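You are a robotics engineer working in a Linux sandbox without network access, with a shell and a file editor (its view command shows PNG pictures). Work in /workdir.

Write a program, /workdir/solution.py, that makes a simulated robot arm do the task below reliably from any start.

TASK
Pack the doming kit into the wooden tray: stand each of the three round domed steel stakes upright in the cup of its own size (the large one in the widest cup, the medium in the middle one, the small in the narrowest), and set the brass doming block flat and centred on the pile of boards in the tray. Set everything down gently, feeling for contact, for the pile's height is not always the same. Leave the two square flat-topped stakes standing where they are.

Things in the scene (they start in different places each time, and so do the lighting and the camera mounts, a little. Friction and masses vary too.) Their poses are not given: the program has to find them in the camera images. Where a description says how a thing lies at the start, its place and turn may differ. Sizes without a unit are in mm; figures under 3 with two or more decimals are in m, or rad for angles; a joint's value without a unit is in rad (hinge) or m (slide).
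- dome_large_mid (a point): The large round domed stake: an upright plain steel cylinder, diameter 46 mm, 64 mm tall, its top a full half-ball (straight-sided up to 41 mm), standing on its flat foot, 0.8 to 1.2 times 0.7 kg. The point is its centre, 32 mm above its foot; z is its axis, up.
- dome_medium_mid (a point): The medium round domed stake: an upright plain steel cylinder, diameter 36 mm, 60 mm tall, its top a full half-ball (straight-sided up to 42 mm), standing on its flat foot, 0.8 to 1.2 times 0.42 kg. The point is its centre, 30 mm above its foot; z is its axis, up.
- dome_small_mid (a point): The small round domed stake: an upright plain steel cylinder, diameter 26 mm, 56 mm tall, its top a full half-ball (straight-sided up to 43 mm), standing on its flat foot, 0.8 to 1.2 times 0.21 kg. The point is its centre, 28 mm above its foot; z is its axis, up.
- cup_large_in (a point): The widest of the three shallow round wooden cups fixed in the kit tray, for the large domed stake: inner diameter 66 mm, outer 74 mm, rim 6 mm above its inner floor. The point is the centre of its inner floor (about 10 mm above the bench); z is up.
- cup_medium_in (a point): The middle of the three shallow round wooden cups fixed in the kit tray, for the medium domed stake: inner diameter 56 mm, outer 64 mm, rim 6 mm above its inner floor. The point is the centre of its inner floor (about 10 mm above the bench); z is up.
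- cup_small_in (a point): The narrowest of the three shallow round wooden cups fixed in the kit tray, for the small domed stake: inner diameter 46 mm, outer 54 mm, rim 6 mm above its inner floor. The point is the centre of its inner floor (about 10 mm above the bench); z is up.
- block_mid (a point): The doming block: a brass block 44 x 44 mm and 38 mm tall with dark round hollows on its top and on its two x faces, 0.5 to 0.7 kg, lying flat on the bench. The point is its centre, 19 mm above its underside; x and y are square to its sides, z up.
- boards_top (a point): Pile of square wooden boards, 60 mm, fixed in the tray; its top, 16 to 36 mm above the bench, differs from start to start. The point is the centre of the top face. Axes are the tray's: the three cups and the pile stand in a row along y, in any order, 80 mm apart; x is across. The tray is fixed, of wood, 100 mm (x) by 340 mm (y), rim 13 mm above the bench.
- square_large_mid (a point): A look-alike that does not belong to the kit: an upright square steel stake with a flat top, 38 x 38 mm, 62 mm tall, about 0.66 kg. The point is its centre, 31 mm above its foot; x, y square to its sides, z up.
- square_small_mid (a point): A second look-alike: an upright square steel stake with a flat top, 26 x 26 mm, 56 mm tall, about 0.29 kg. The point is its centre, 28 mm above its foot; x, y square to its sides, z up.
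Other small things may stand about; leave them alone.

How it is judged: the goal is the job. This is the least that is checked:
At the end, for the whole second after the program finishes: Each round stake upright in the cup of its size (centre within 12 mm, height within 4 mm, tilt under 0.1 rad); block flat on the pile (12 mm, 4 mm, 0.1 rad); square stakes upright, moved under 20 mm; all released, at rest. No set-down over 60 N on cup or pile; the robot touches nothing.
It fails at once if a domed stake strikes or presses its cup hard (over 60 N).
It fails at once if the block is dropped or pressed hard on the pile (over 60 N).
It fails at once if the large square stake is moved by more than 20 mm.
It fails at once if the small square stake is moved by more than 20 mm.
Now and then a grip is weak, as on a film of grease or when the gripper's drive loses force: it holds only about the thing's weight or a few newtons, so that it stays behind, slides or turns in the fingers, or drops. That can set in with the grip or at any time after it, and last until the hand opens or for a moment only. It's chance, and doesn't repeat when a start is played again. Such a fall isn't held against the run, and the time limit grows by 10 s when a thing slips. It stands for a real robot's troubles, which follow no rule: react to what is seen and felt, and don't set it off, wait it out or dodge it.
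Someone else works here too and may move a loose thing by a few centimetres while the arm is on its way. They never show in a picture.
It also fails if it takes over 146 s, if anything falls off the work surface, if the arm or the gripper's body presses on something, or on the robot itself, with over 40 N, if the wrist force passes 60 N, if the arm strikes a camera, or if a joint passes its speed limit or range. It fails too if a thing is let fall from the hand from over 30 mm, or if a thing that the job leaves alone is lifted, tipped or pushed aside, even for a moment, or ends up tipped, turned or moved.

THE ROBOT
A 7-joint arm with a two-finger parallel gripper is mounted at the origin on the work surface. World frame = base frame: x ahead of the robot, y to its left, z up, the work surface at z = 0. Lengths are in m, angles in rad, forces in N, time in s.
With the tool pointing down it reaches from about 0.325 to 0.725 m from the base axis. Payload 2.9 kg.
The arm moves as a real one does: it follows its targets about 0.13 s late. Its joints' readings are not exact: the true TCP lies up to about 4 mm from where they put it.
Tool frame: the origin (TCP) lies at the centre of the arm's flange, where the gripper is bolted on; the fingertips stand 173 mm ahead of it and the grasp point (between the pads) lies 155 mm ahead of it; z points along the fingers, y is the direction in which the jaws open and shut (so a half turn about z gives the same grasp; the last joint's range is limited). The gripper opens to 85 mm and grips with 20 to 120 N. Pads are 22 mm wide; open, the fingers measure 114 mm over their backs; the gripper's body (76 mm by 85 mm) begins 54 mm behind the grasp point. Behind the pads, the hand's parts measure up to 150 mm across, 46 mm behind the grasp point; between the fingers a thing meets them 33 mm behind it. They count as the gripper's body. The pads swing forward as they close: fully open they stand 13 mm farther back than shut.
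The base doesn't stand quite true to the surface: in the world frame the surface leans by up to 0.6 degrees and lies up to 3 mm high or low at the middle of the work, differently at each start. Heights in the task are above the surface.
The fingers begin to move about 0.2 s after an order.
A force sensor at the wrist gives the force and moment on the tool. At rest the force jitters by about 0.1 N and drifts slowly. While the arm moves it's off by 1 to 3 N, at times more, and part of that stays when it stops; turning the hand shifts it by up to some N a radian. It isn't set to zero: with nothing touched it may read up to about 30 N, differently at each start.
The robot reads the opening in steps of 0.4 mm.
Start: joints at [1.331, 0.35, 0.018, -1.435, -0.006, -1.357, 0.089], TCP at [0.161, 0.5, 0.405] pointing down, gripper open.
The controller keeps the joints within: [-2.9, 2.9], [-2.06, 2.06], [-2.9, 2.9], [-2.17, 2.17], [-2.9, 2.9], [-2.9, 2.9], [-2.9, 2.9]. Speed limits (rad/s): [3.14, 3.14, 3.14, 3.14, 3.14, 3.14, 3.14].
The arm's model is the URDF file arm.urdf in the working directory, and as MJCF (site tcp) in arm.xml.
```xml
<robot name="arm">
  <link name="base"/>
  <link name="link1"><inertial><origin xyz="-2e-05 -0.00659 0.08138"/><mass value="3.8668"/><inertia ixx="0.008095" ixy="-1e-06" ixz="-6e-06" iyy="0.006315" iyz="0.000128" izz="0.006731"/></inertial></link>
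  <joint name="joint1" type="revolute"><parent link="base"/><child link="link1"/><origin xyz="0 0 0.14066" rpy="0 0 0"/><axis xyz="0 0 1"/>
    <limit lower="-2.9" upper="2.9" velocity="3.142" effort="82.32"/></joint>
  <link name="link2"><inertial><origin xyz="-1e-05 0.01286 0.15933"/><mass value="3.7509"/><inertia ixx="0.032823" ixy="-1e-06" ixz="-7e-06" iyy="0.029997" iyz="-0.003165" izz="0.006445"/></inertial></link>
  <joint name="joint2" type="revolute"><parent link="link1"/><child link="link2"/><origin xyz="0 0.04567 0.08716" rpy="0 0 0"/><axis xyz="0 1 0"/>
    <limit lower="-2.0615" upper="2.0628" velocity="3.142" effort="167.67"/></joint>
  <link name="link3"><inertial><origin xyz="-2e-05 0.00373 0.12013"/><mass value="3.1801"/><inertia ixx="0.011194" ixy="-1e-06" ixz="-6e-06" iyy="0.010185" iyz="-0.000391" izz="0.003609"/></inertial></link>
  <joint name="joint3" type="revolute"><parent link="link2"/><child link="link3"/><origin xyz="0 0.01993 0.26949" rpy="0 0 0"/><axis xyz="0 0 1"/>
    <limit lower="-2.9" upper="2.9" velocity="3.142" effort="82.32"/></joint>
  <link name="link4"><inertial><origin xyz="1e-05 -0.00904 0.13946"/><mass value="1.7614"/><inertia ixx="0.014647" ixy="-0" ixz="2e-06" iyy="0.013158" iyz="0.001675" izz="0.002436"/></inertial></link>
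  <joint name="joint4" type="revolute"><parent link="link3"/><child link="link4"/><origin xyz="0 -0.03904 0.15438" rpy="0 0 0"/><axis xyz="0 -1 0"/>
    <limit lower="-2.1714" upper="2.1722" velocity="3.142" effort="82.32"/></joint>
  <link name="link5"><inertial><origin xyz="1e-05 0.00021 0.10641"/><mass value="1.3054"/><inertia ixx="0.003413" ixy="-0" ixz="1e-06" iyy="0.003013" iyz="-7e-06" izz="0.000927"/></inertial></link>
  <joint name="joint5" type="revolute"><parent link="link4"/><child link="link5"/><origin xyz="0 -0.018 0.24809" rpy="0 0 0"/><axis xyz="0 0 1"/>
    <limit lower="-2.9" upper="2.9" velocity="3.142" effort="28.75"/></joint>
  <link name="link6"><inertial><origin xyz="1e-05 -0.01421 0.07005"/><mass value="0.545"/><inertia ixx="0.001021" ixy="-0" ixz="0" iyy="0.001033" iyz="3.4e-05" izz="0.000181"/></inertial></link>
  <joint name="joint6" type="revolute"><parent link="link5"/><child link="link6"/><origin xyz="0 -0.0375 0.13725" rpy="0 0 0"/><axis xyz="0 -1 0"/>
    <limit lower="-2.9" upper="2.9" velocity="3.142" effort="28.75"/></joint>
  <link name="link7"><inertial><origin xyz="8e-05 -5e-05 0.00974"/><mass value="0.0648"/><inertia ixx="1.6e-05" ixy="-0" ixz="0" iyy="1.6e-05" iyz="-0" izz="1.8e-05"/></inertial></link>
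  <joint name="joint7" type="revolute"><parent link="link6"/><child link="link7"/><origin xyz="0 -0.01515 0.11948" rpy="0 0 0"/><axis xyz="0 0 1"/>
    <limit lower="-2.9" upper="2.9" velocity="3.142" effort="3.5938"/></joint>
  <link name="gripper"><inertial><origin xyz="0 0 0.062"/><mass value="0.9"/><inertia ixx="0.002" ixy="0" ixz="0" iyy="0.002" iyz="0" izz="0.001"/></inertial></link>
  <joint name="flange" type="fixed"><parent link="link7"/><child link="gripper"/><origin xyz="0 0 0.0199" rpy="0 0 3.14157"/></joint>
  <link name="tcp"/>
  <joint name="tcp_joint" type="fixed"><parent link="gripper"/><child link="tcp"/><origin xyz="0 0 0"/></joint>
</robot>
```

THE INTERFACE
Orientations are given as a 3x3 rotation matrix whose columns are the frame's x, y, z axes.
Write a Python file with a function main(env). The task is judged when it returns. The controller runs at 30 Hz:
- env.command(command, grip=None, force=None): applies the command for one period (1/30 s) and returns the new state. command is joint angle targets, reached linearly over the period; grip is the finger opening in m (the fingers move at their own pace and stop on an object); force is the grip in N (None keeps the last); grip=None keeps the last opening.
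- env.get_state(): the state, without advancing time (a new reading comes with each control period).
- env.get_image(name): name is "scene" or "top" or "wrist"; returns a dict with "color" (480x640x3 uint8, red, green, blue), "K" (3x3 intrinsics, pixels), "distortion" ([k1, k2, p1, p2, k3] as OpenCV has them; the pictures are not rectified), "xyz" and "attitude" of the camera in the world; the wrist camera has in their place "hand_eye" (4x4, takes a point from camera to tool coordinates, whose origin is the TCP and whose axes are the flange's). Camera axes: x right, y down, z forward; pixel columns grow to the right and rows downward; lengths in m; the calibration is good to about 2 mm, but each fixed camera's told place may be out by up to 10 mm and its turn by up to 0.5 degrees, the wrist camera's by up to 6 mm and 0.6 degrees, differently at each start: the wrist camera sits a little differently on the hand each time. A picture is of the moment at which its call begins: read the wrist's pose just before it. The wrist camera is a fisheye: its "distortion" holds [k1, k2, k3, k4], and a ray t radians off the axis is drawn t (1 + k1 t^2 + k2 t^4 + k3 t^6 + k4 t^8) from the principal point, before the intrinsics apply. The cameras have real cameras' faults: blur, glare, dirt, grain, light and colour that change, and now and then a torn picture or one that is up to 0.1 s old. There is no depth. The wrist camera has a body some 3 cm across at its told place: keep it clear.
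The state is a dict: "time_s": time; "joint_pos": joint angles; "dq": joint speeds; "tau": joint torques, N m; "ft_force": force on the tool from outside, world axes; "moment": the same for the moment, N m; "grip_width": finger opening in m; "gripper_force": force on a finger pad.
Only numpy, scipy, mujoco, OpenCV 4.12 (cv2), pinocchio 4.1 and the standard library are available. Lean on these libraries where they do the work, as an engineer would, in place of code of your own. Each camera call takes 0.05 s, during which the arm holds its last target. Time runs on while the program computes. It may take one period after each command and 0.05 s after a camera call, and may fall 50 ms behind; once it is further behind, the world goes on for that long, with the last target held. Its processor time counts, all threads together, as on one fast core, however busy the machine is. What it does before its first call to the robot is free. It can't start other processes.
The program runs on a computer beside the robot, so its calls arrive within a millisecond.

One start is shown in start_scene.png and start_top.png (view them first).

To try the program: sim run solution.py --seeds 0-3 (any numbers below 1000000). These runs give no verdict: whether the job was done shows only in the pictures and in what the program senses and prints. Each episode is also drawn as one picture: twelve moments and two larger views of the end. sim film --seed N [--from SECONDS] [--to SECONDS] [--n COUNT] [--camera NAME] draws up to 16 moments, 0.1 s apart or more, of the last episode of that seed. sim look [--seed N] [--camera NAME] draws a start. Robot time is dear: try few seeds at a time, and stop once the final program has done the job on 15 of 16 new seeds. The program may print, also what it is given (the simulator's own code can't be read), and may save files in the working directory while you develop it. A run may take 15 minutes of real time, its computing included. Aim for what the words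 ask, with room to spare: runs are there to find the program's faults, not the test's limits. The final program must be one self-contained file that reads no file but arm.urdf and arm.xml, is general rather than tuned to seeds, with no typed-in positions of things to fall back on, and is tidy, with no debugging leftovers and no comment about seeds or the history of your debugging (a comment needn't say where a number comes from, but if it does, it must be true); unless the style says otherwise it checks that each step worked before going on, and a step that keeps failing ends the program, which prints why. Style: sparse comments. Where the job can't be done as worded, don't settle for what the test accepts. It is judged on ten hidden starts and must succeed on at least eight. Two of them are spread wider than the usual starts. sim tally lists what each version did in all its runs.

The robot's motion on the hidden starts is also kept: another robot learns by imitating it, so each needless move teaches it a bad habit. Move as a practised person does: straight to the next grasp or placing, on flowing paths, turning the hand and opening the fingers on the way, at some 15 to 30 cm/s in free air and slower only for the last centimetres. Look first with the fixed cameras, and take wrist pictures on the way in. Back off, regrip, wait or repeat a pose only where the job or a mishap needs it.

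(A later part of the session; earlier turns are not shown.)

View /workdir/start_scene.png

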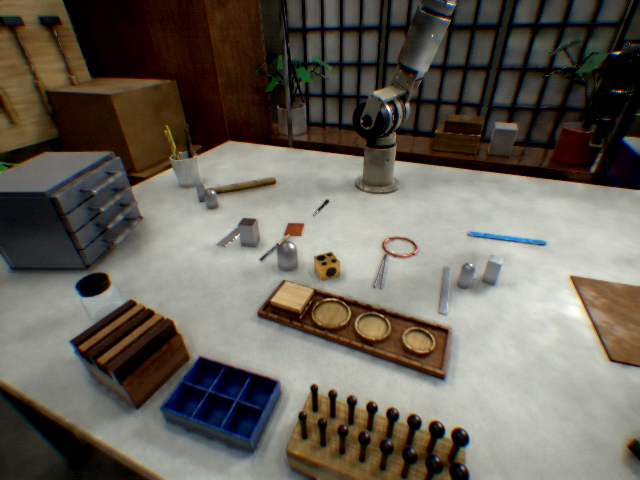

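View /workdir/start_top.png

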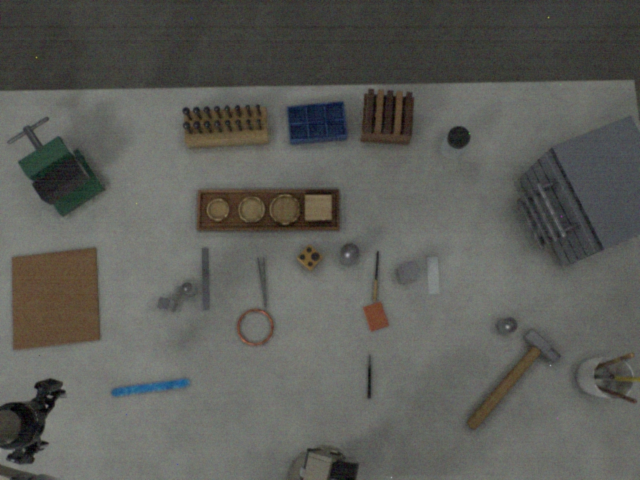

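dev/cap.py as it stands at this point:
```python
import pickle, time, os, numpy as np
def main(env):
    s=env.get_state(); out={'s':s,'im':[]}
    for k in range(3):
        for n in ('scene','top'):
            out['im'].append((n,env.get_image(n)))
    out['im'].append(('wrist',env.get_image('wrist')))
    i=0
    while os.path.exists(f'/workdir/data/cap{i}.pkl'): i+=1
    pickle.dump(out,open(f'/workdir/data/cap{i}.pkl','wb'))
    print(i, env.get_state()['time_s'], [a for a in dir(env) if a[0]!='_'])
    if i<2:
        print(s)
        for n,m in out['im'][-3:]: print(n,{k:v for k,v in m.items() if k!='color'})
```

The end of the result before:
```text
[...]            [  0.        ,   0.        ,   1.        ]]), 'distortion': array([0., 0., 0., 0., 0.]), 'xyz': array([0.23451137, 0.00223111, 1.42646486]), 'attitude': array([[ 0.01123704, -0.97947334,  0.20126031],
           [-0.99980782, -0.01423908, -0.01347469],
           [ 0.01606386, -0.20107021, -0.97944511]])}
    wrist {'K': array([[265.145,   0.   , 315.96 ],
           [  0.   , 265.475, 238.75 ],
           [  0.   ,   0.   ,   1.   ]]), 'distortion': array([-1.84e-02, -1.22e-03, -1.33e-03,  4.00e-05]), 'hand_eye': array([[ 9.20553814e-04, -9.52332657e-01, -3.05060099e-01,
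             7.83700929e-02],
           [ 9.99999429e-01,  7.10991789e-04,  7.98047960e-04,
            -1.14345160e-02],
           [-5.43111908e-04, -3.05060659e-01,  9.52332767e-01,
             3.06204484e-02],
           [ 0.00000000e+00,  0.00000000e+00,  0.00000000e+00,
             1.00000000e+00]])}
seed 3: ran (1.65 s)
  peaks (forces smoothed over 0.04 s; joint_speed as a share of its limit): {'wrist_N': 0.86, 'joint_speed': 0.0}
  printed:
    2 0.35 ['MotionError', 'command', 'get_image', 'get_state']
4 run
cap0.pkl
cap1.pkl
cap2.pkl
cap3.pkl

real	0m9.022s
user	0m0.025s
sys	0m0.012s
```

```bash
cd /workdir; mv data/cap3.pkl data/s0.pkl; mv data/cap1.pkl data/s1.pkl; mv data/cap0.pkl data/s2.pkl; mv data/cap2.pkl data/s3.pkl
cat > dev/cap.py <<'E'
import pickle, zlib
def main(env):
    s=env.get_state(); out={'s':s,'im':[]}
    for k in range(3):
        for n in ('scene','top'):
            out['im'].append((n,env.get_image(n)))
    out['im'].append(('wrist',env.get_image('wrist')))
    i=zlib.crc32(s['ft_force'].tobytes())
    pickle.dump(out,open(f'/workdir/data/cap{i}.pkl','wb'))
    print('ID',i)
E
sim run dev/cap.py --seeds 4-19 > log.txt; awk '/^seed/{s=$2+0} /ID/{print "mv data/cap"$2".pkl data/s"s".pkl"}' log.txt | sh; ls data
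cat > dev/mont.py <<'E'
import pickle,cv2,numpy as np
for name,off in(('scene',0),('top',1)):
  for b in (0,1):
    ims=[pickle.load(open(f'data/s{i}.pkl','rb'))['im'][off][1]['color'][...,::-1] for i in range(b*9,b*9+9)]
    cv2.imwrite(f'pics/m_{name}{b}.png',np.vstack([np.hstack(ims[r*3:r*3+3]) for r in range(3)]))
E
python dev/mont.py
```

View /workdir/pics/m_scene0.png

View /workdir/pics/m_top0.png

View /workdir/pics/m_scene1.png

View /workdir/pics/m_top1.png

```text
s0.pkl
s1.pkl
s10.pkl
s11.pkl
s12.pkl
s13.pkl
s14.pkl
s15.pkl
s16.pkl
s17.pkl
s18.pkl
s19.pkl
s2.pkl
s3.pkl
s4.pkl
s5.pkl
s6.pkl
s7.pkl
s8.pkl
s9.pkl
```

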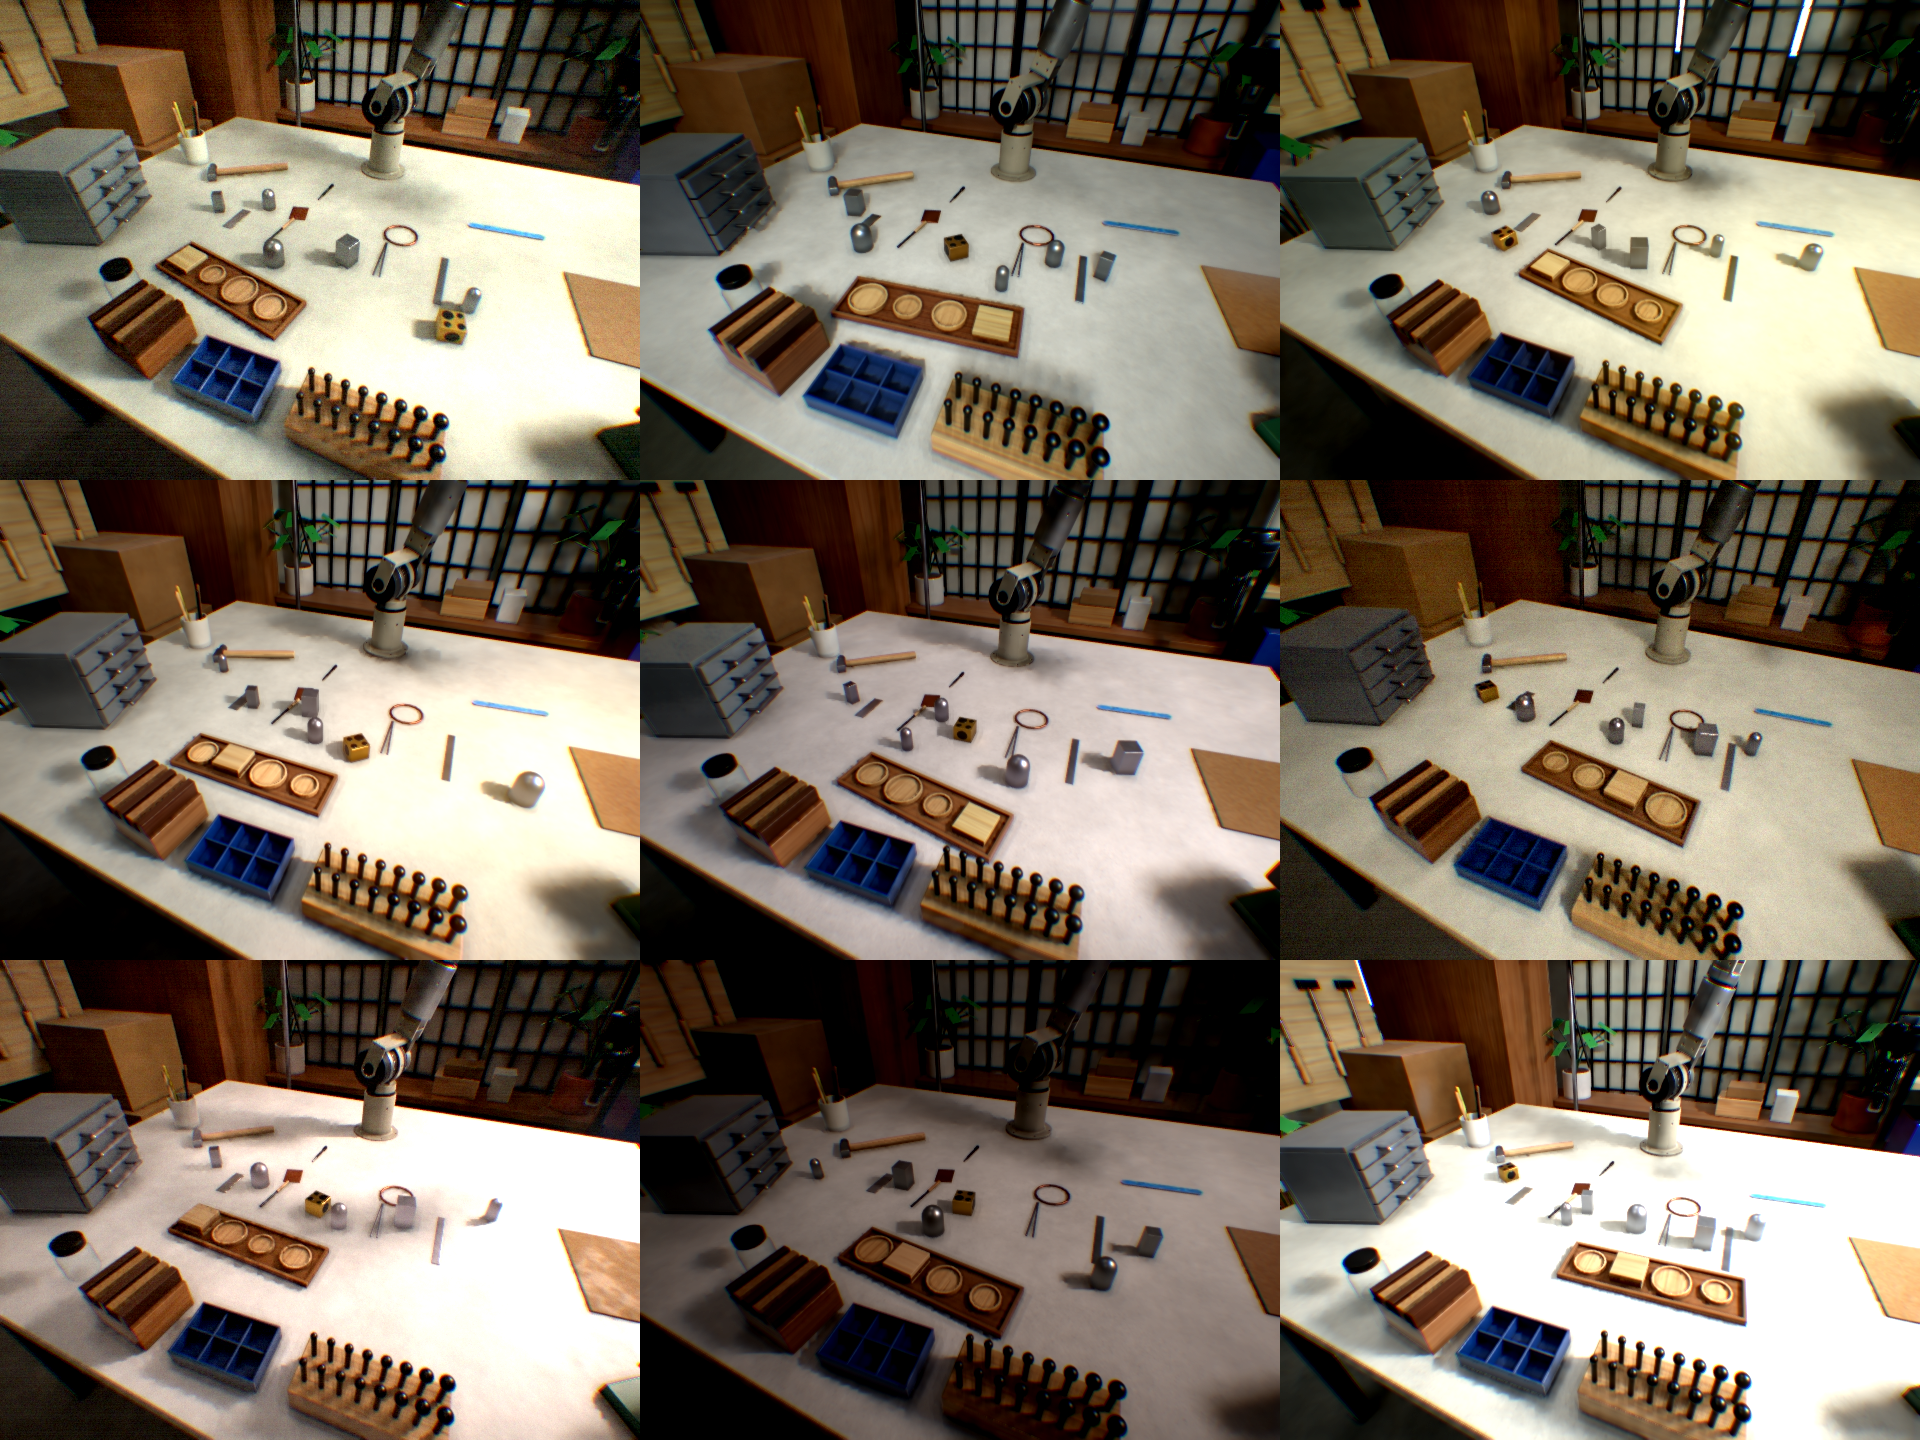

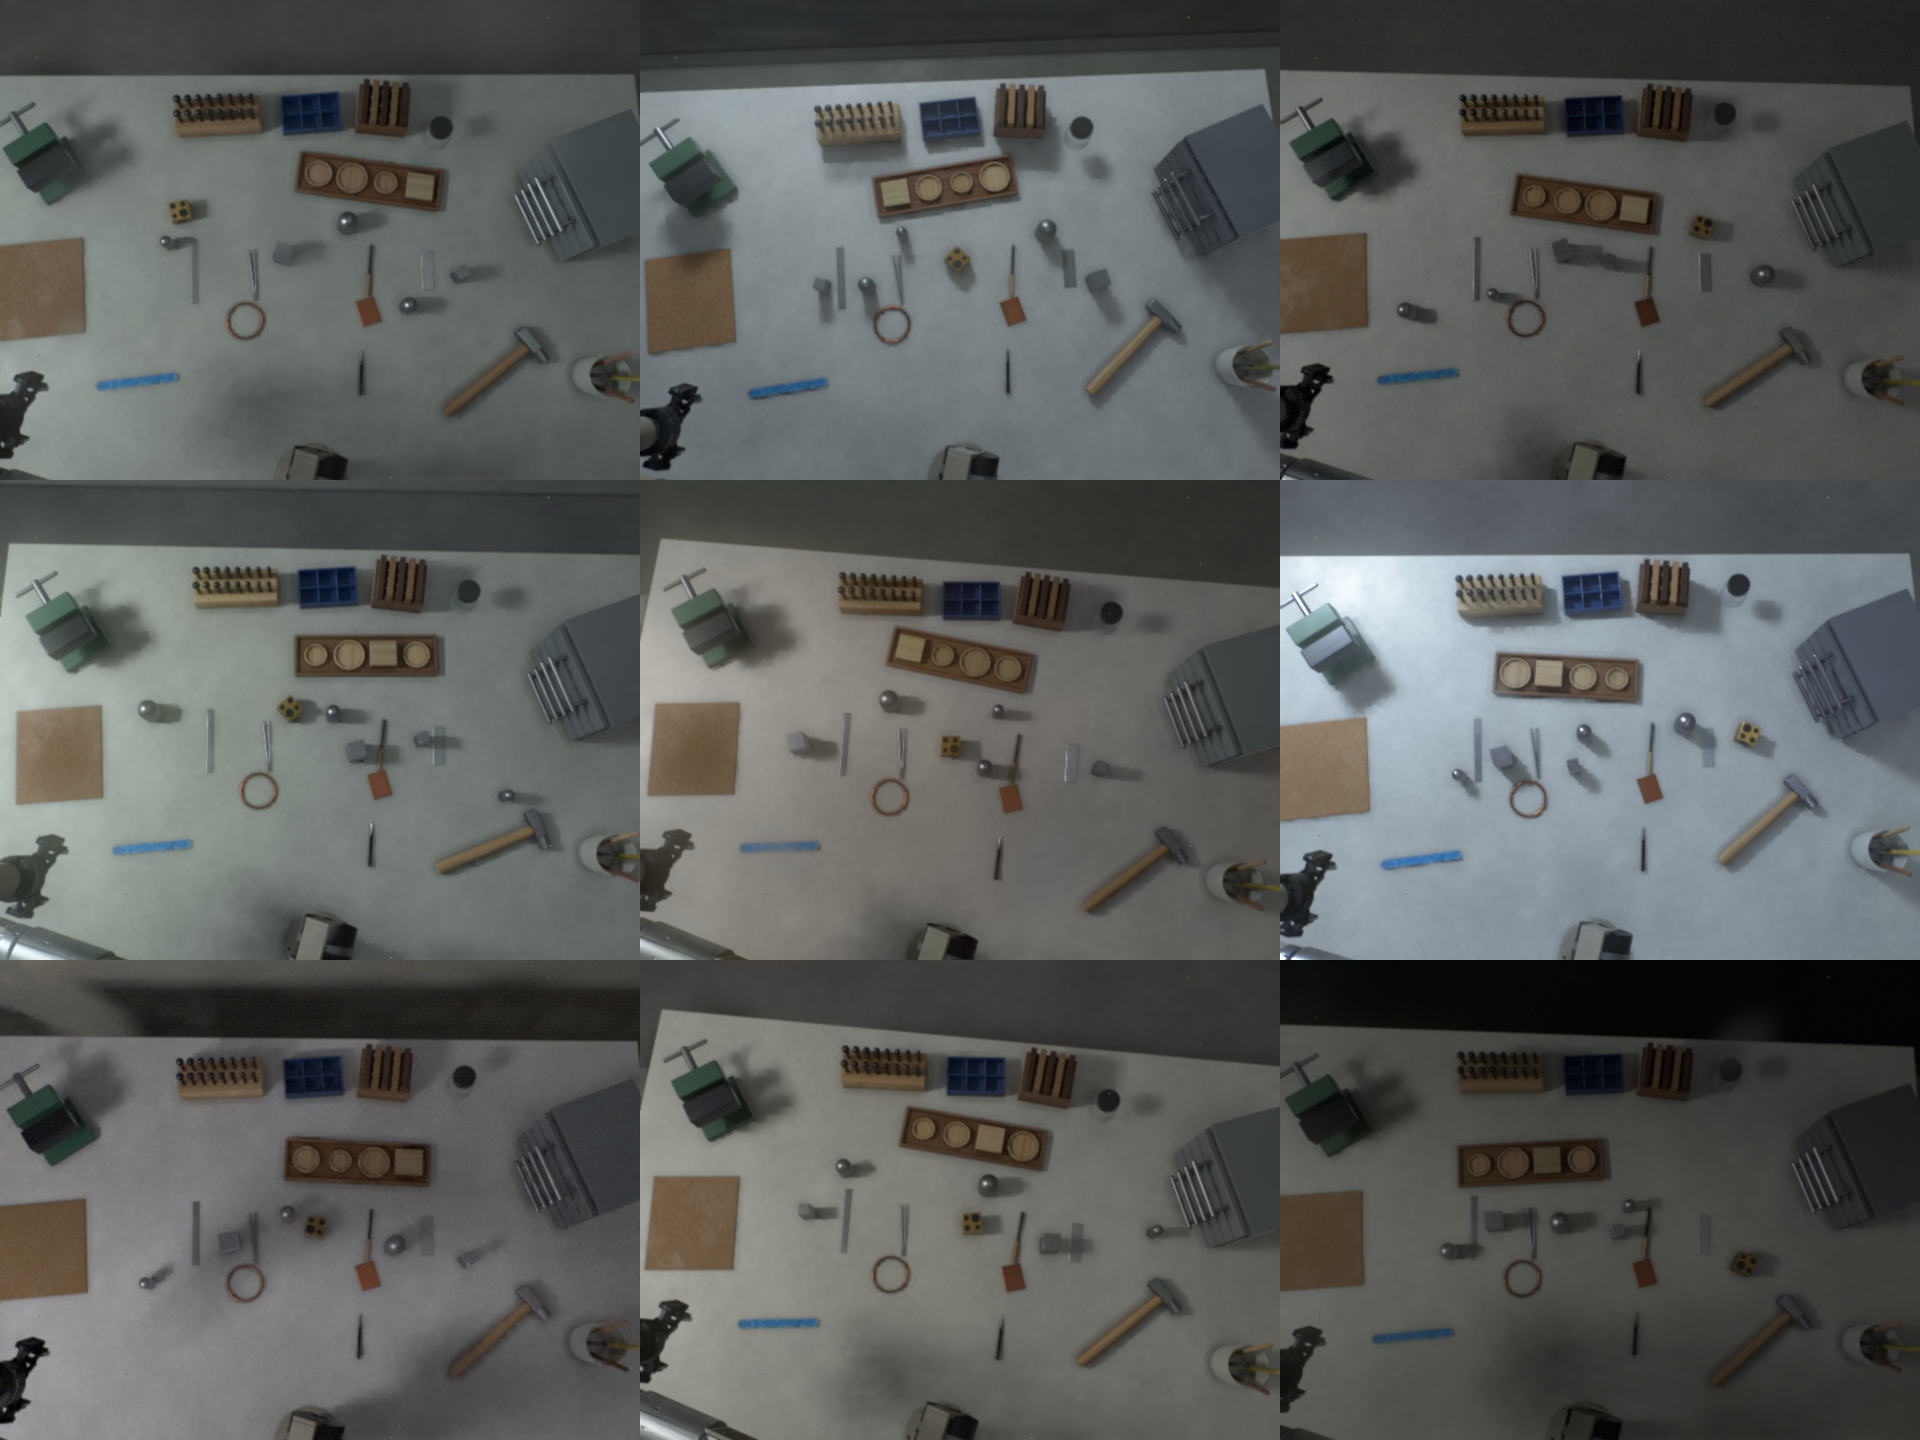

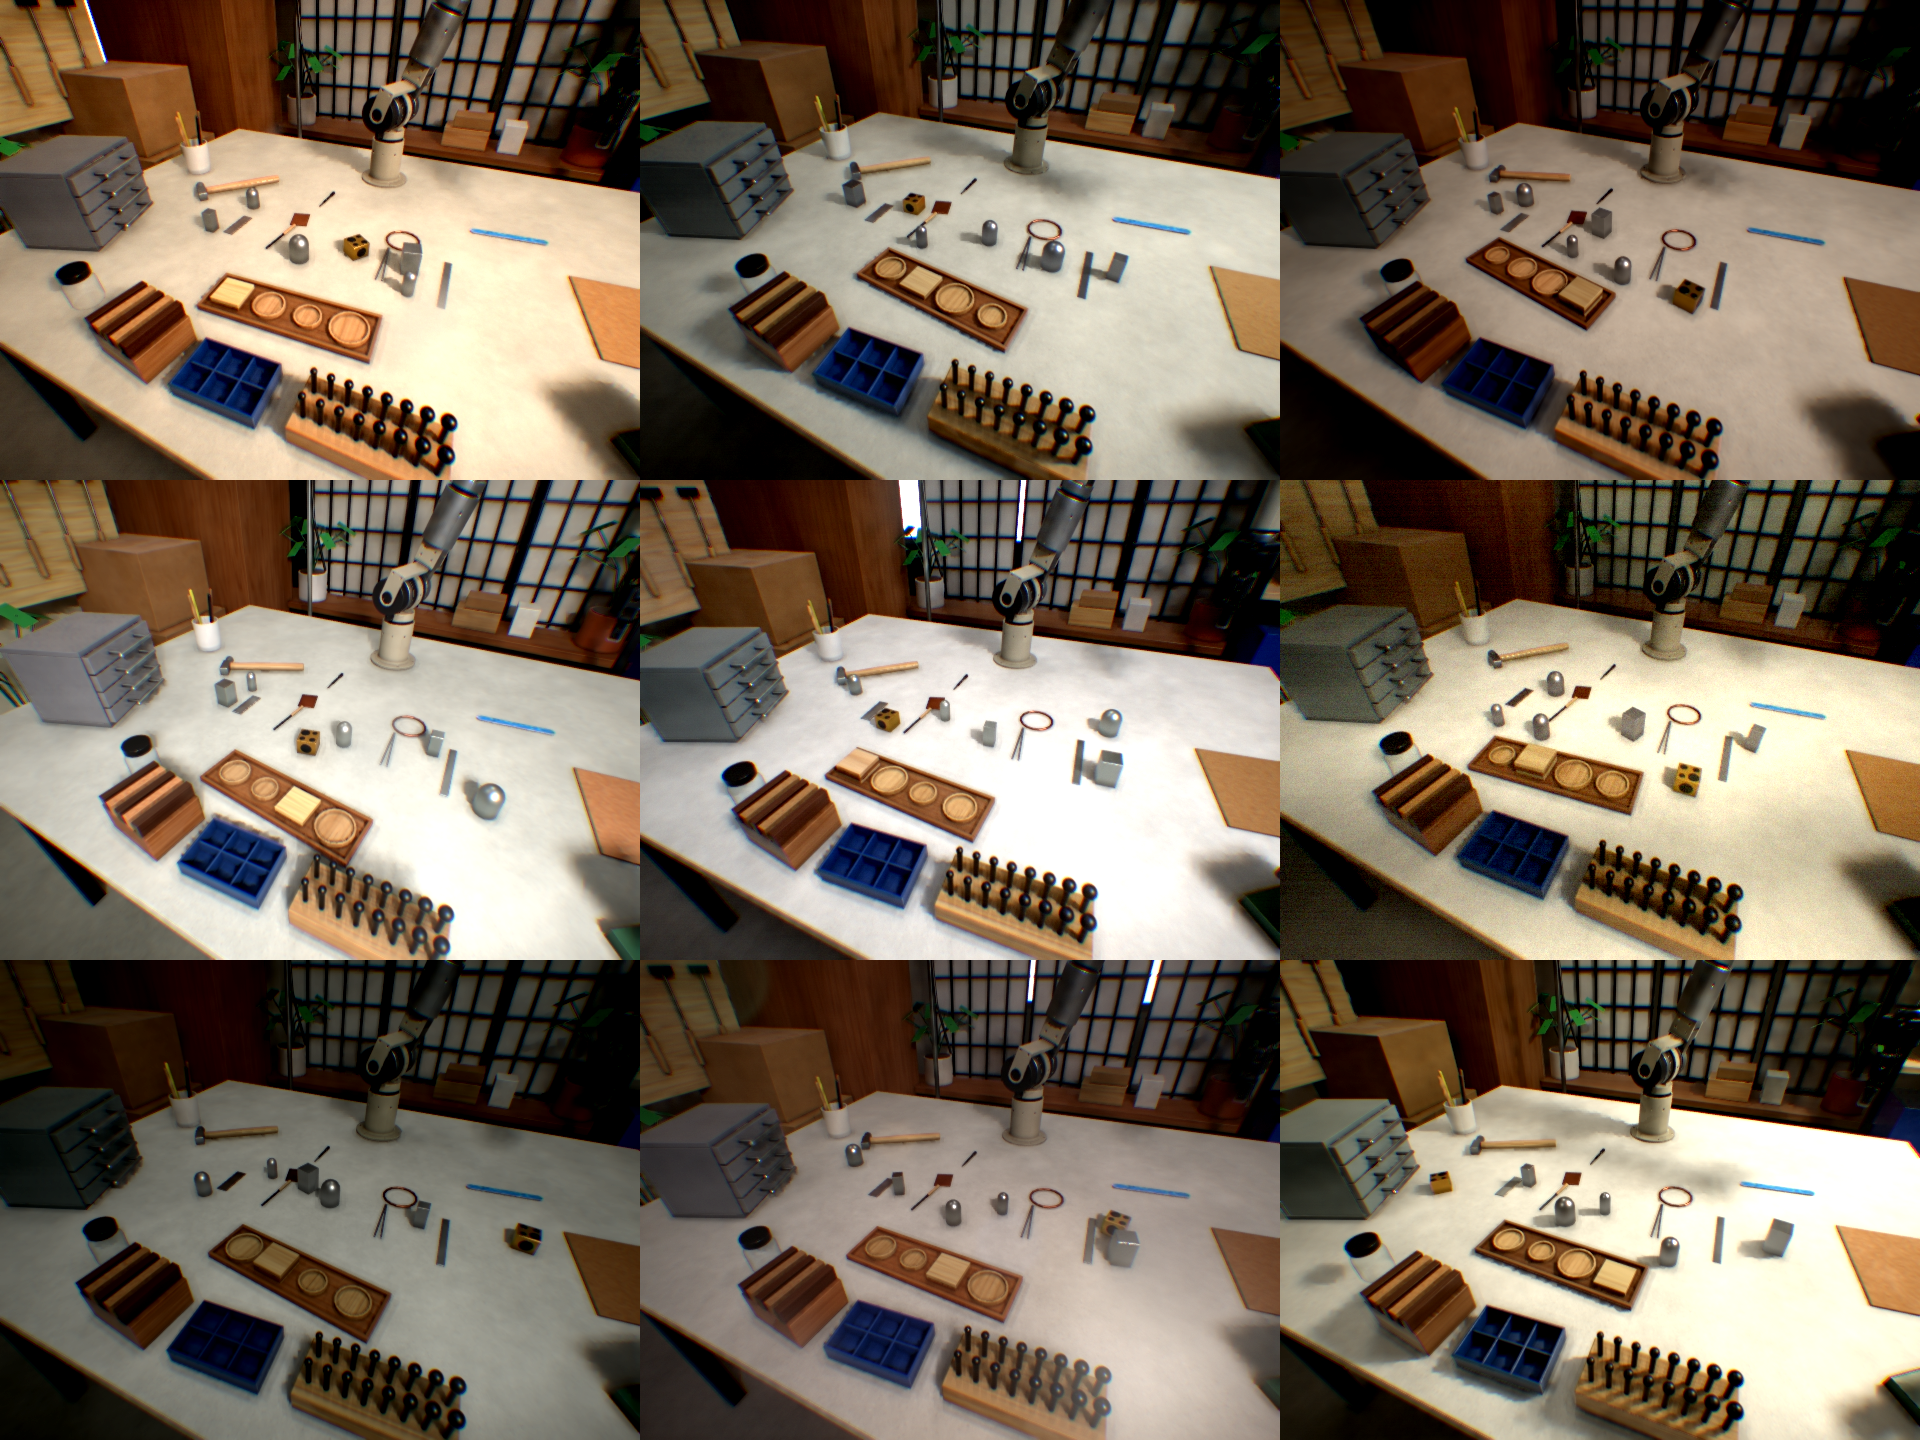

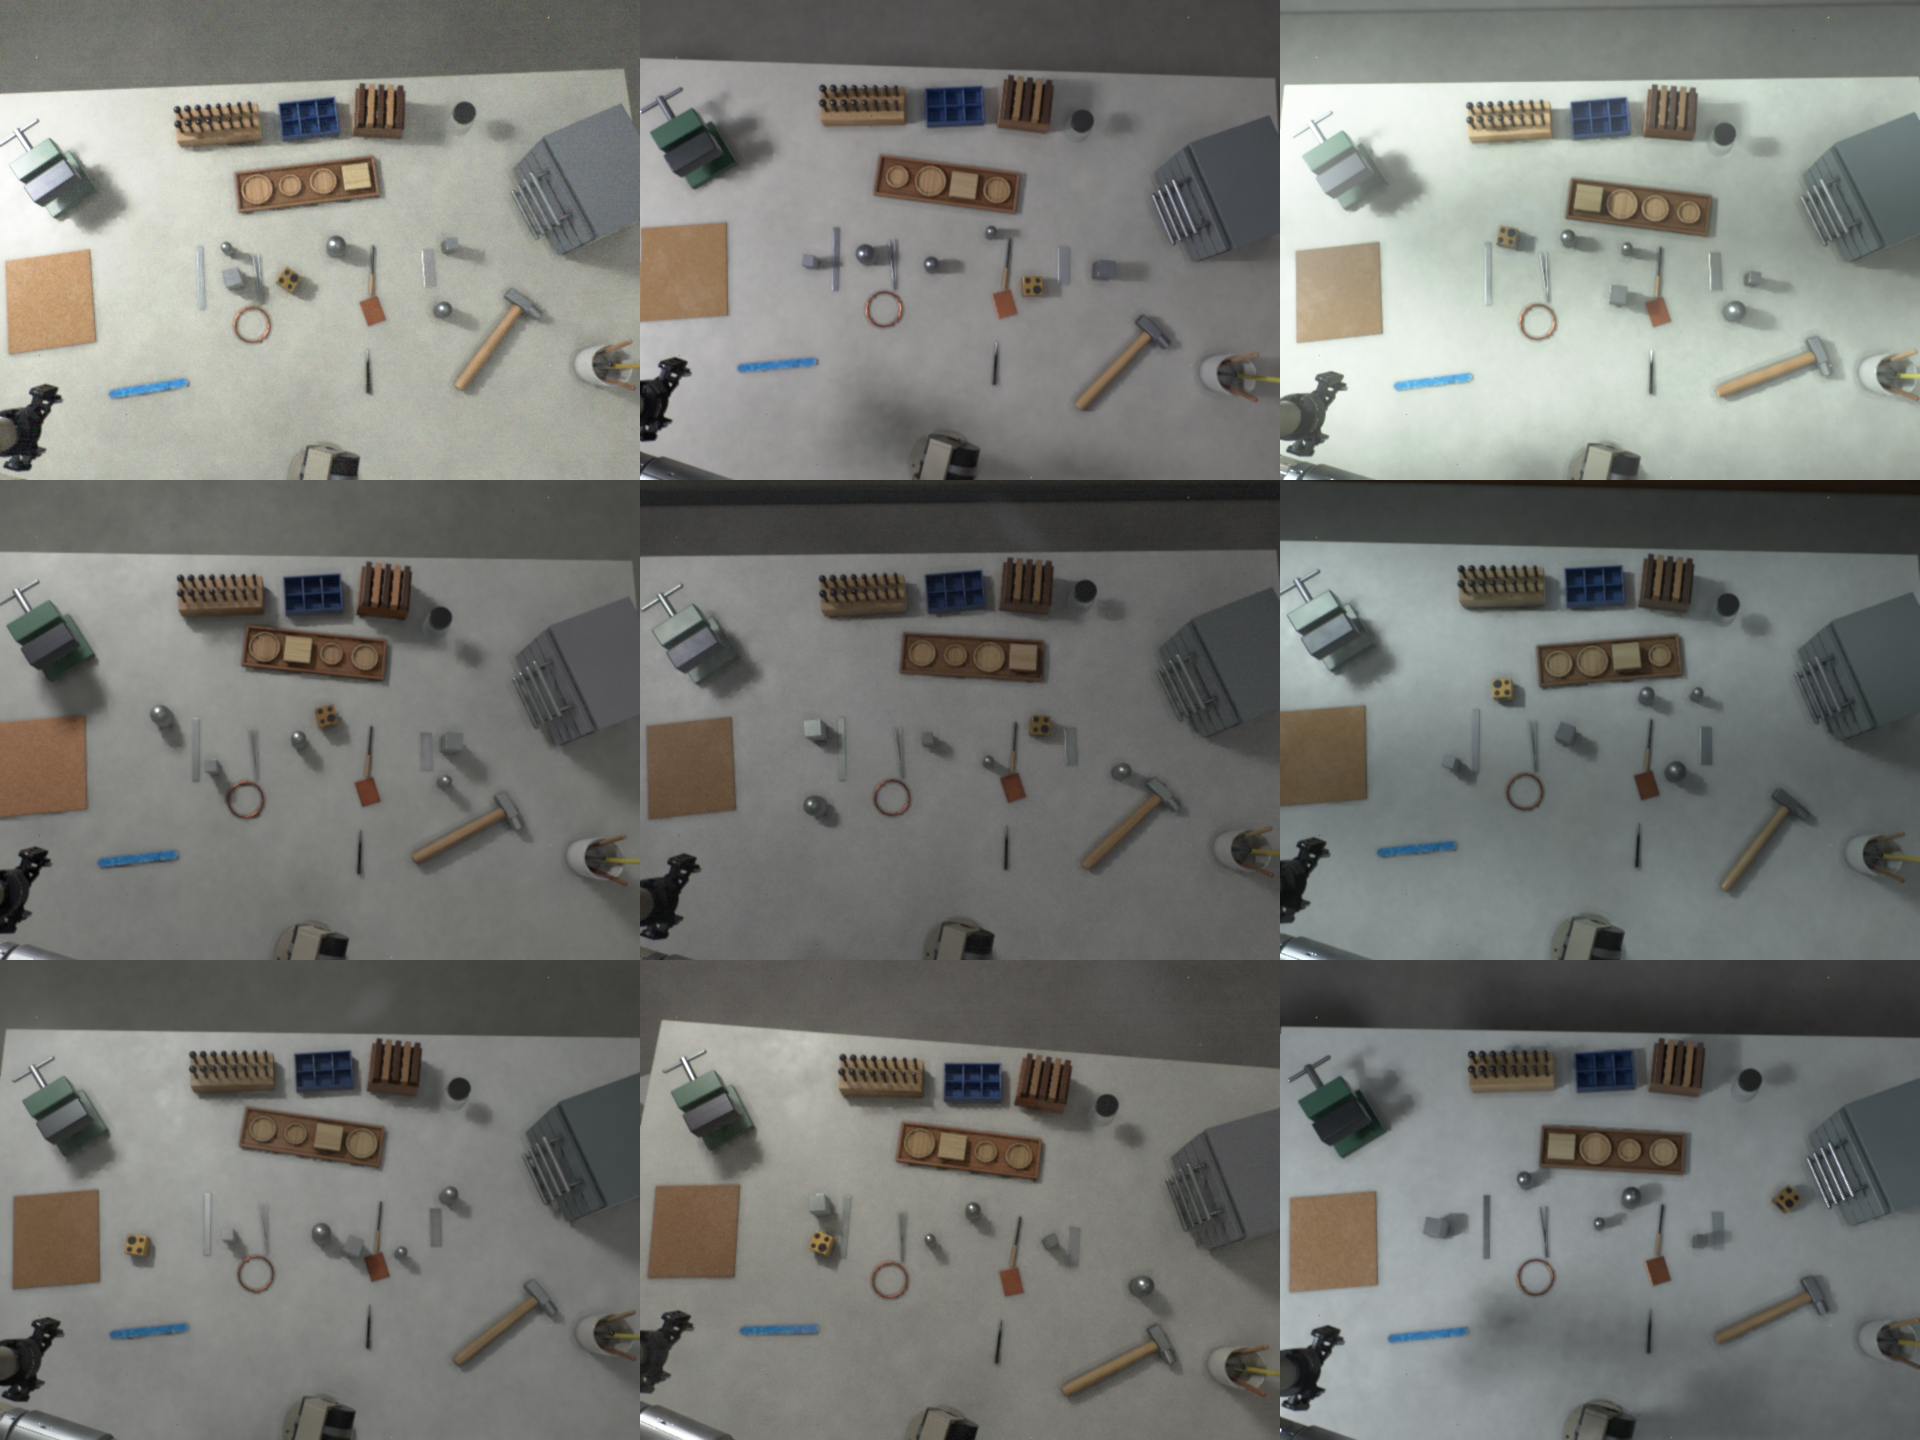

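```bash
cd /workdir; cat > dev/zoom.py <<'E'
import pickle,cv2,numpy as np,sys
rows=[]
for i in map(int,sys.argv[1:]):
    d=pickle.load(open(f'data/s{i}.pkl','rb'))
    r=[]
    for off,(y0,y1,x0,x1) in ((0,(150,350,150,550)),(1,(140,340,110,530))):
        a=np.mean([d['im'][off+2*k][1]['color'] for k in range(3)],0)[y0:y1,x0:x1,::-1]
        a=np.clip(a/np.percentile(a,97)*235,0,255).astype('u1')
        r.append(cv2.resize(a,None,fx=2.4,fy=2.4,interpolation=cv2.INTER_CUBIC))
    rows.append(np.hstack(r))
cv2.imwrite('pics/z.png',np.vstack(rows))
E
python dev/zoom.py 6 8 9 16
python - <<'E'
import pickle,numpy as np
for i in range(20):
    d=pickle.load(open(f'/workdir/data/s{i}.pkl','rb'))
    print(i,[ (round(float(m['color'].mean()),1)) for n,m in d['im']], [round(float(np.abs(d['im'][k][1]['color'].astype(float)-d['im'][k+2][1]['color']).mean()),1) for k in range(4)], d['im'][6][1]['hand_eye'][:3,3].round(4))
E
```

View /workdir/pics/z.png

```text
0 [126.1, 91.2, 126.0, 110.4, 125.2, 110.4, 151.3] [11.1, 19.2, 11.3, 0.3] [ 0.0784 -0.0114  0.0306]
1 [100.0, 100.3, 99.9, 91.5, 100.0, 93.9, 48.4] [3.0, 8.8, 3.2, 2.4] [ 0.0784 -0.0114  0.0306]
2 [109.6, 72.1, 109.6, 83.4, 109.8, 82.4, 122.2] [2.2, 11.3, 2.4, 2.2] [ 0.0784 -0.0114  0.0306]
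3 [118.4, 108.0, 118.4, 108.0, 118.7, 108.0, 79.4] [2.3, 0.6, 2.6, 0.6] [ 0.0784 -0.0114  0.0306]
4 [98.0, 93.2, 98.3, 78.5, 98.8, 93.1, 126.8] [5.8, 14.7, 5.6, 14.6] [ 0.0784 -0.0114  0.0306]
5 [98.3, 132.5, 98.5, 115.8, 98.3, 115.8, 46.0] [5.5, 16.7, 5.5, 0.3] [ 0.0784 -0.0114  0.0306]
6 [123.4, 88.9, 123.5, 94.9, 123.3, 89.1, 128.6] [3.0, 6.1, 3.0, 5.9] [ 0.0784 -0.0114  0.0306]
7 [54.8, 94.2, 54.9, 104.2, 54.8, 104.3, 86.1] [0.6, 10.0, 0.7, 0.6] [ 0.0784 -0.0114  0.0306]
8 [142.2, 51.7, 142.2, 63.6, 142.2, 65.3, 107.0] [0.2, 12.0, 0.2, 3.7] [ 0.0784 -0.0114  0.0306]
9 [125.7, 155.2, 125.7, 155.2, 125.7, 128.0, 120.3] [1.3, 2.8, 1.3, 27.2] [ 0.0784 -0.0114  0.0306]
10 [98.9, 116.0, 98.9, 116.0, 98.9, 116.0, 127.6] [0.9, 0.5, 0.9, 0.5] [ 0.0784 -0.0114  0.0306]
11 [75.7, 168.0, 75.7, 167.0, 75.7, 163.5, 126.2] [0.2, 16.7, 0.2, 15.8] [ 0.0784 -0.0114  0.0306]
12 [138.2, 109.0, 138.3, 121.5, 138.3, 121.5, 49.5] [1.2, 12.5, 1.1, 0.6] [ 0.0784 -0.0114  0.0306]
13 [130.3, 91.2, 130.3, 87.3, 130.4, 81.0, 119.7] [1.2, 4.1, 1.2, 6.3] [ 0.0784 -0.0114  0.0306]
14 [111.9, 102.2, 110.0, 99.5, 109.0, 99.5, 114.9] [18.1, 9.8, 16.1, 10.1] [ 0.0784 -0.0114  0.0306]
15 [63.5, 111.0, 63.6, 102.0, 63.8, 85.9, 135.6] [1.9, 9.0, 1.7, 16.1] [ 0.0784 -0.0114  0.0306]
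16 [93.6, 108.8, 93.6, 108.9, 93.5, 108.8, 122.2] [1.7, 1.6, 1.6, 1.6] [ 0.0784 -0.0114  0.0306]
17 [120.8, 106.6, 120.7, 107.0, 120.6, 81.9, 59.0] [1.8, 2.8, 2.1, 25.1] [ 0.0784 -0.0114  0.0306]
18 [71.5, 143.9, 70.9, 139.6, 70.8, 143.9, 55.3] [6.9, 4.4, 6.9, 4.4] [ 0.0784 -0.0114  0.0306]
19 [125.4, 84.0, 125.3, 86.6, 125.4, 76.9, 49.2] [1.7, 2.6, 1.7, 9.7] [ 0.0784 -0.0114  0.0306]
```

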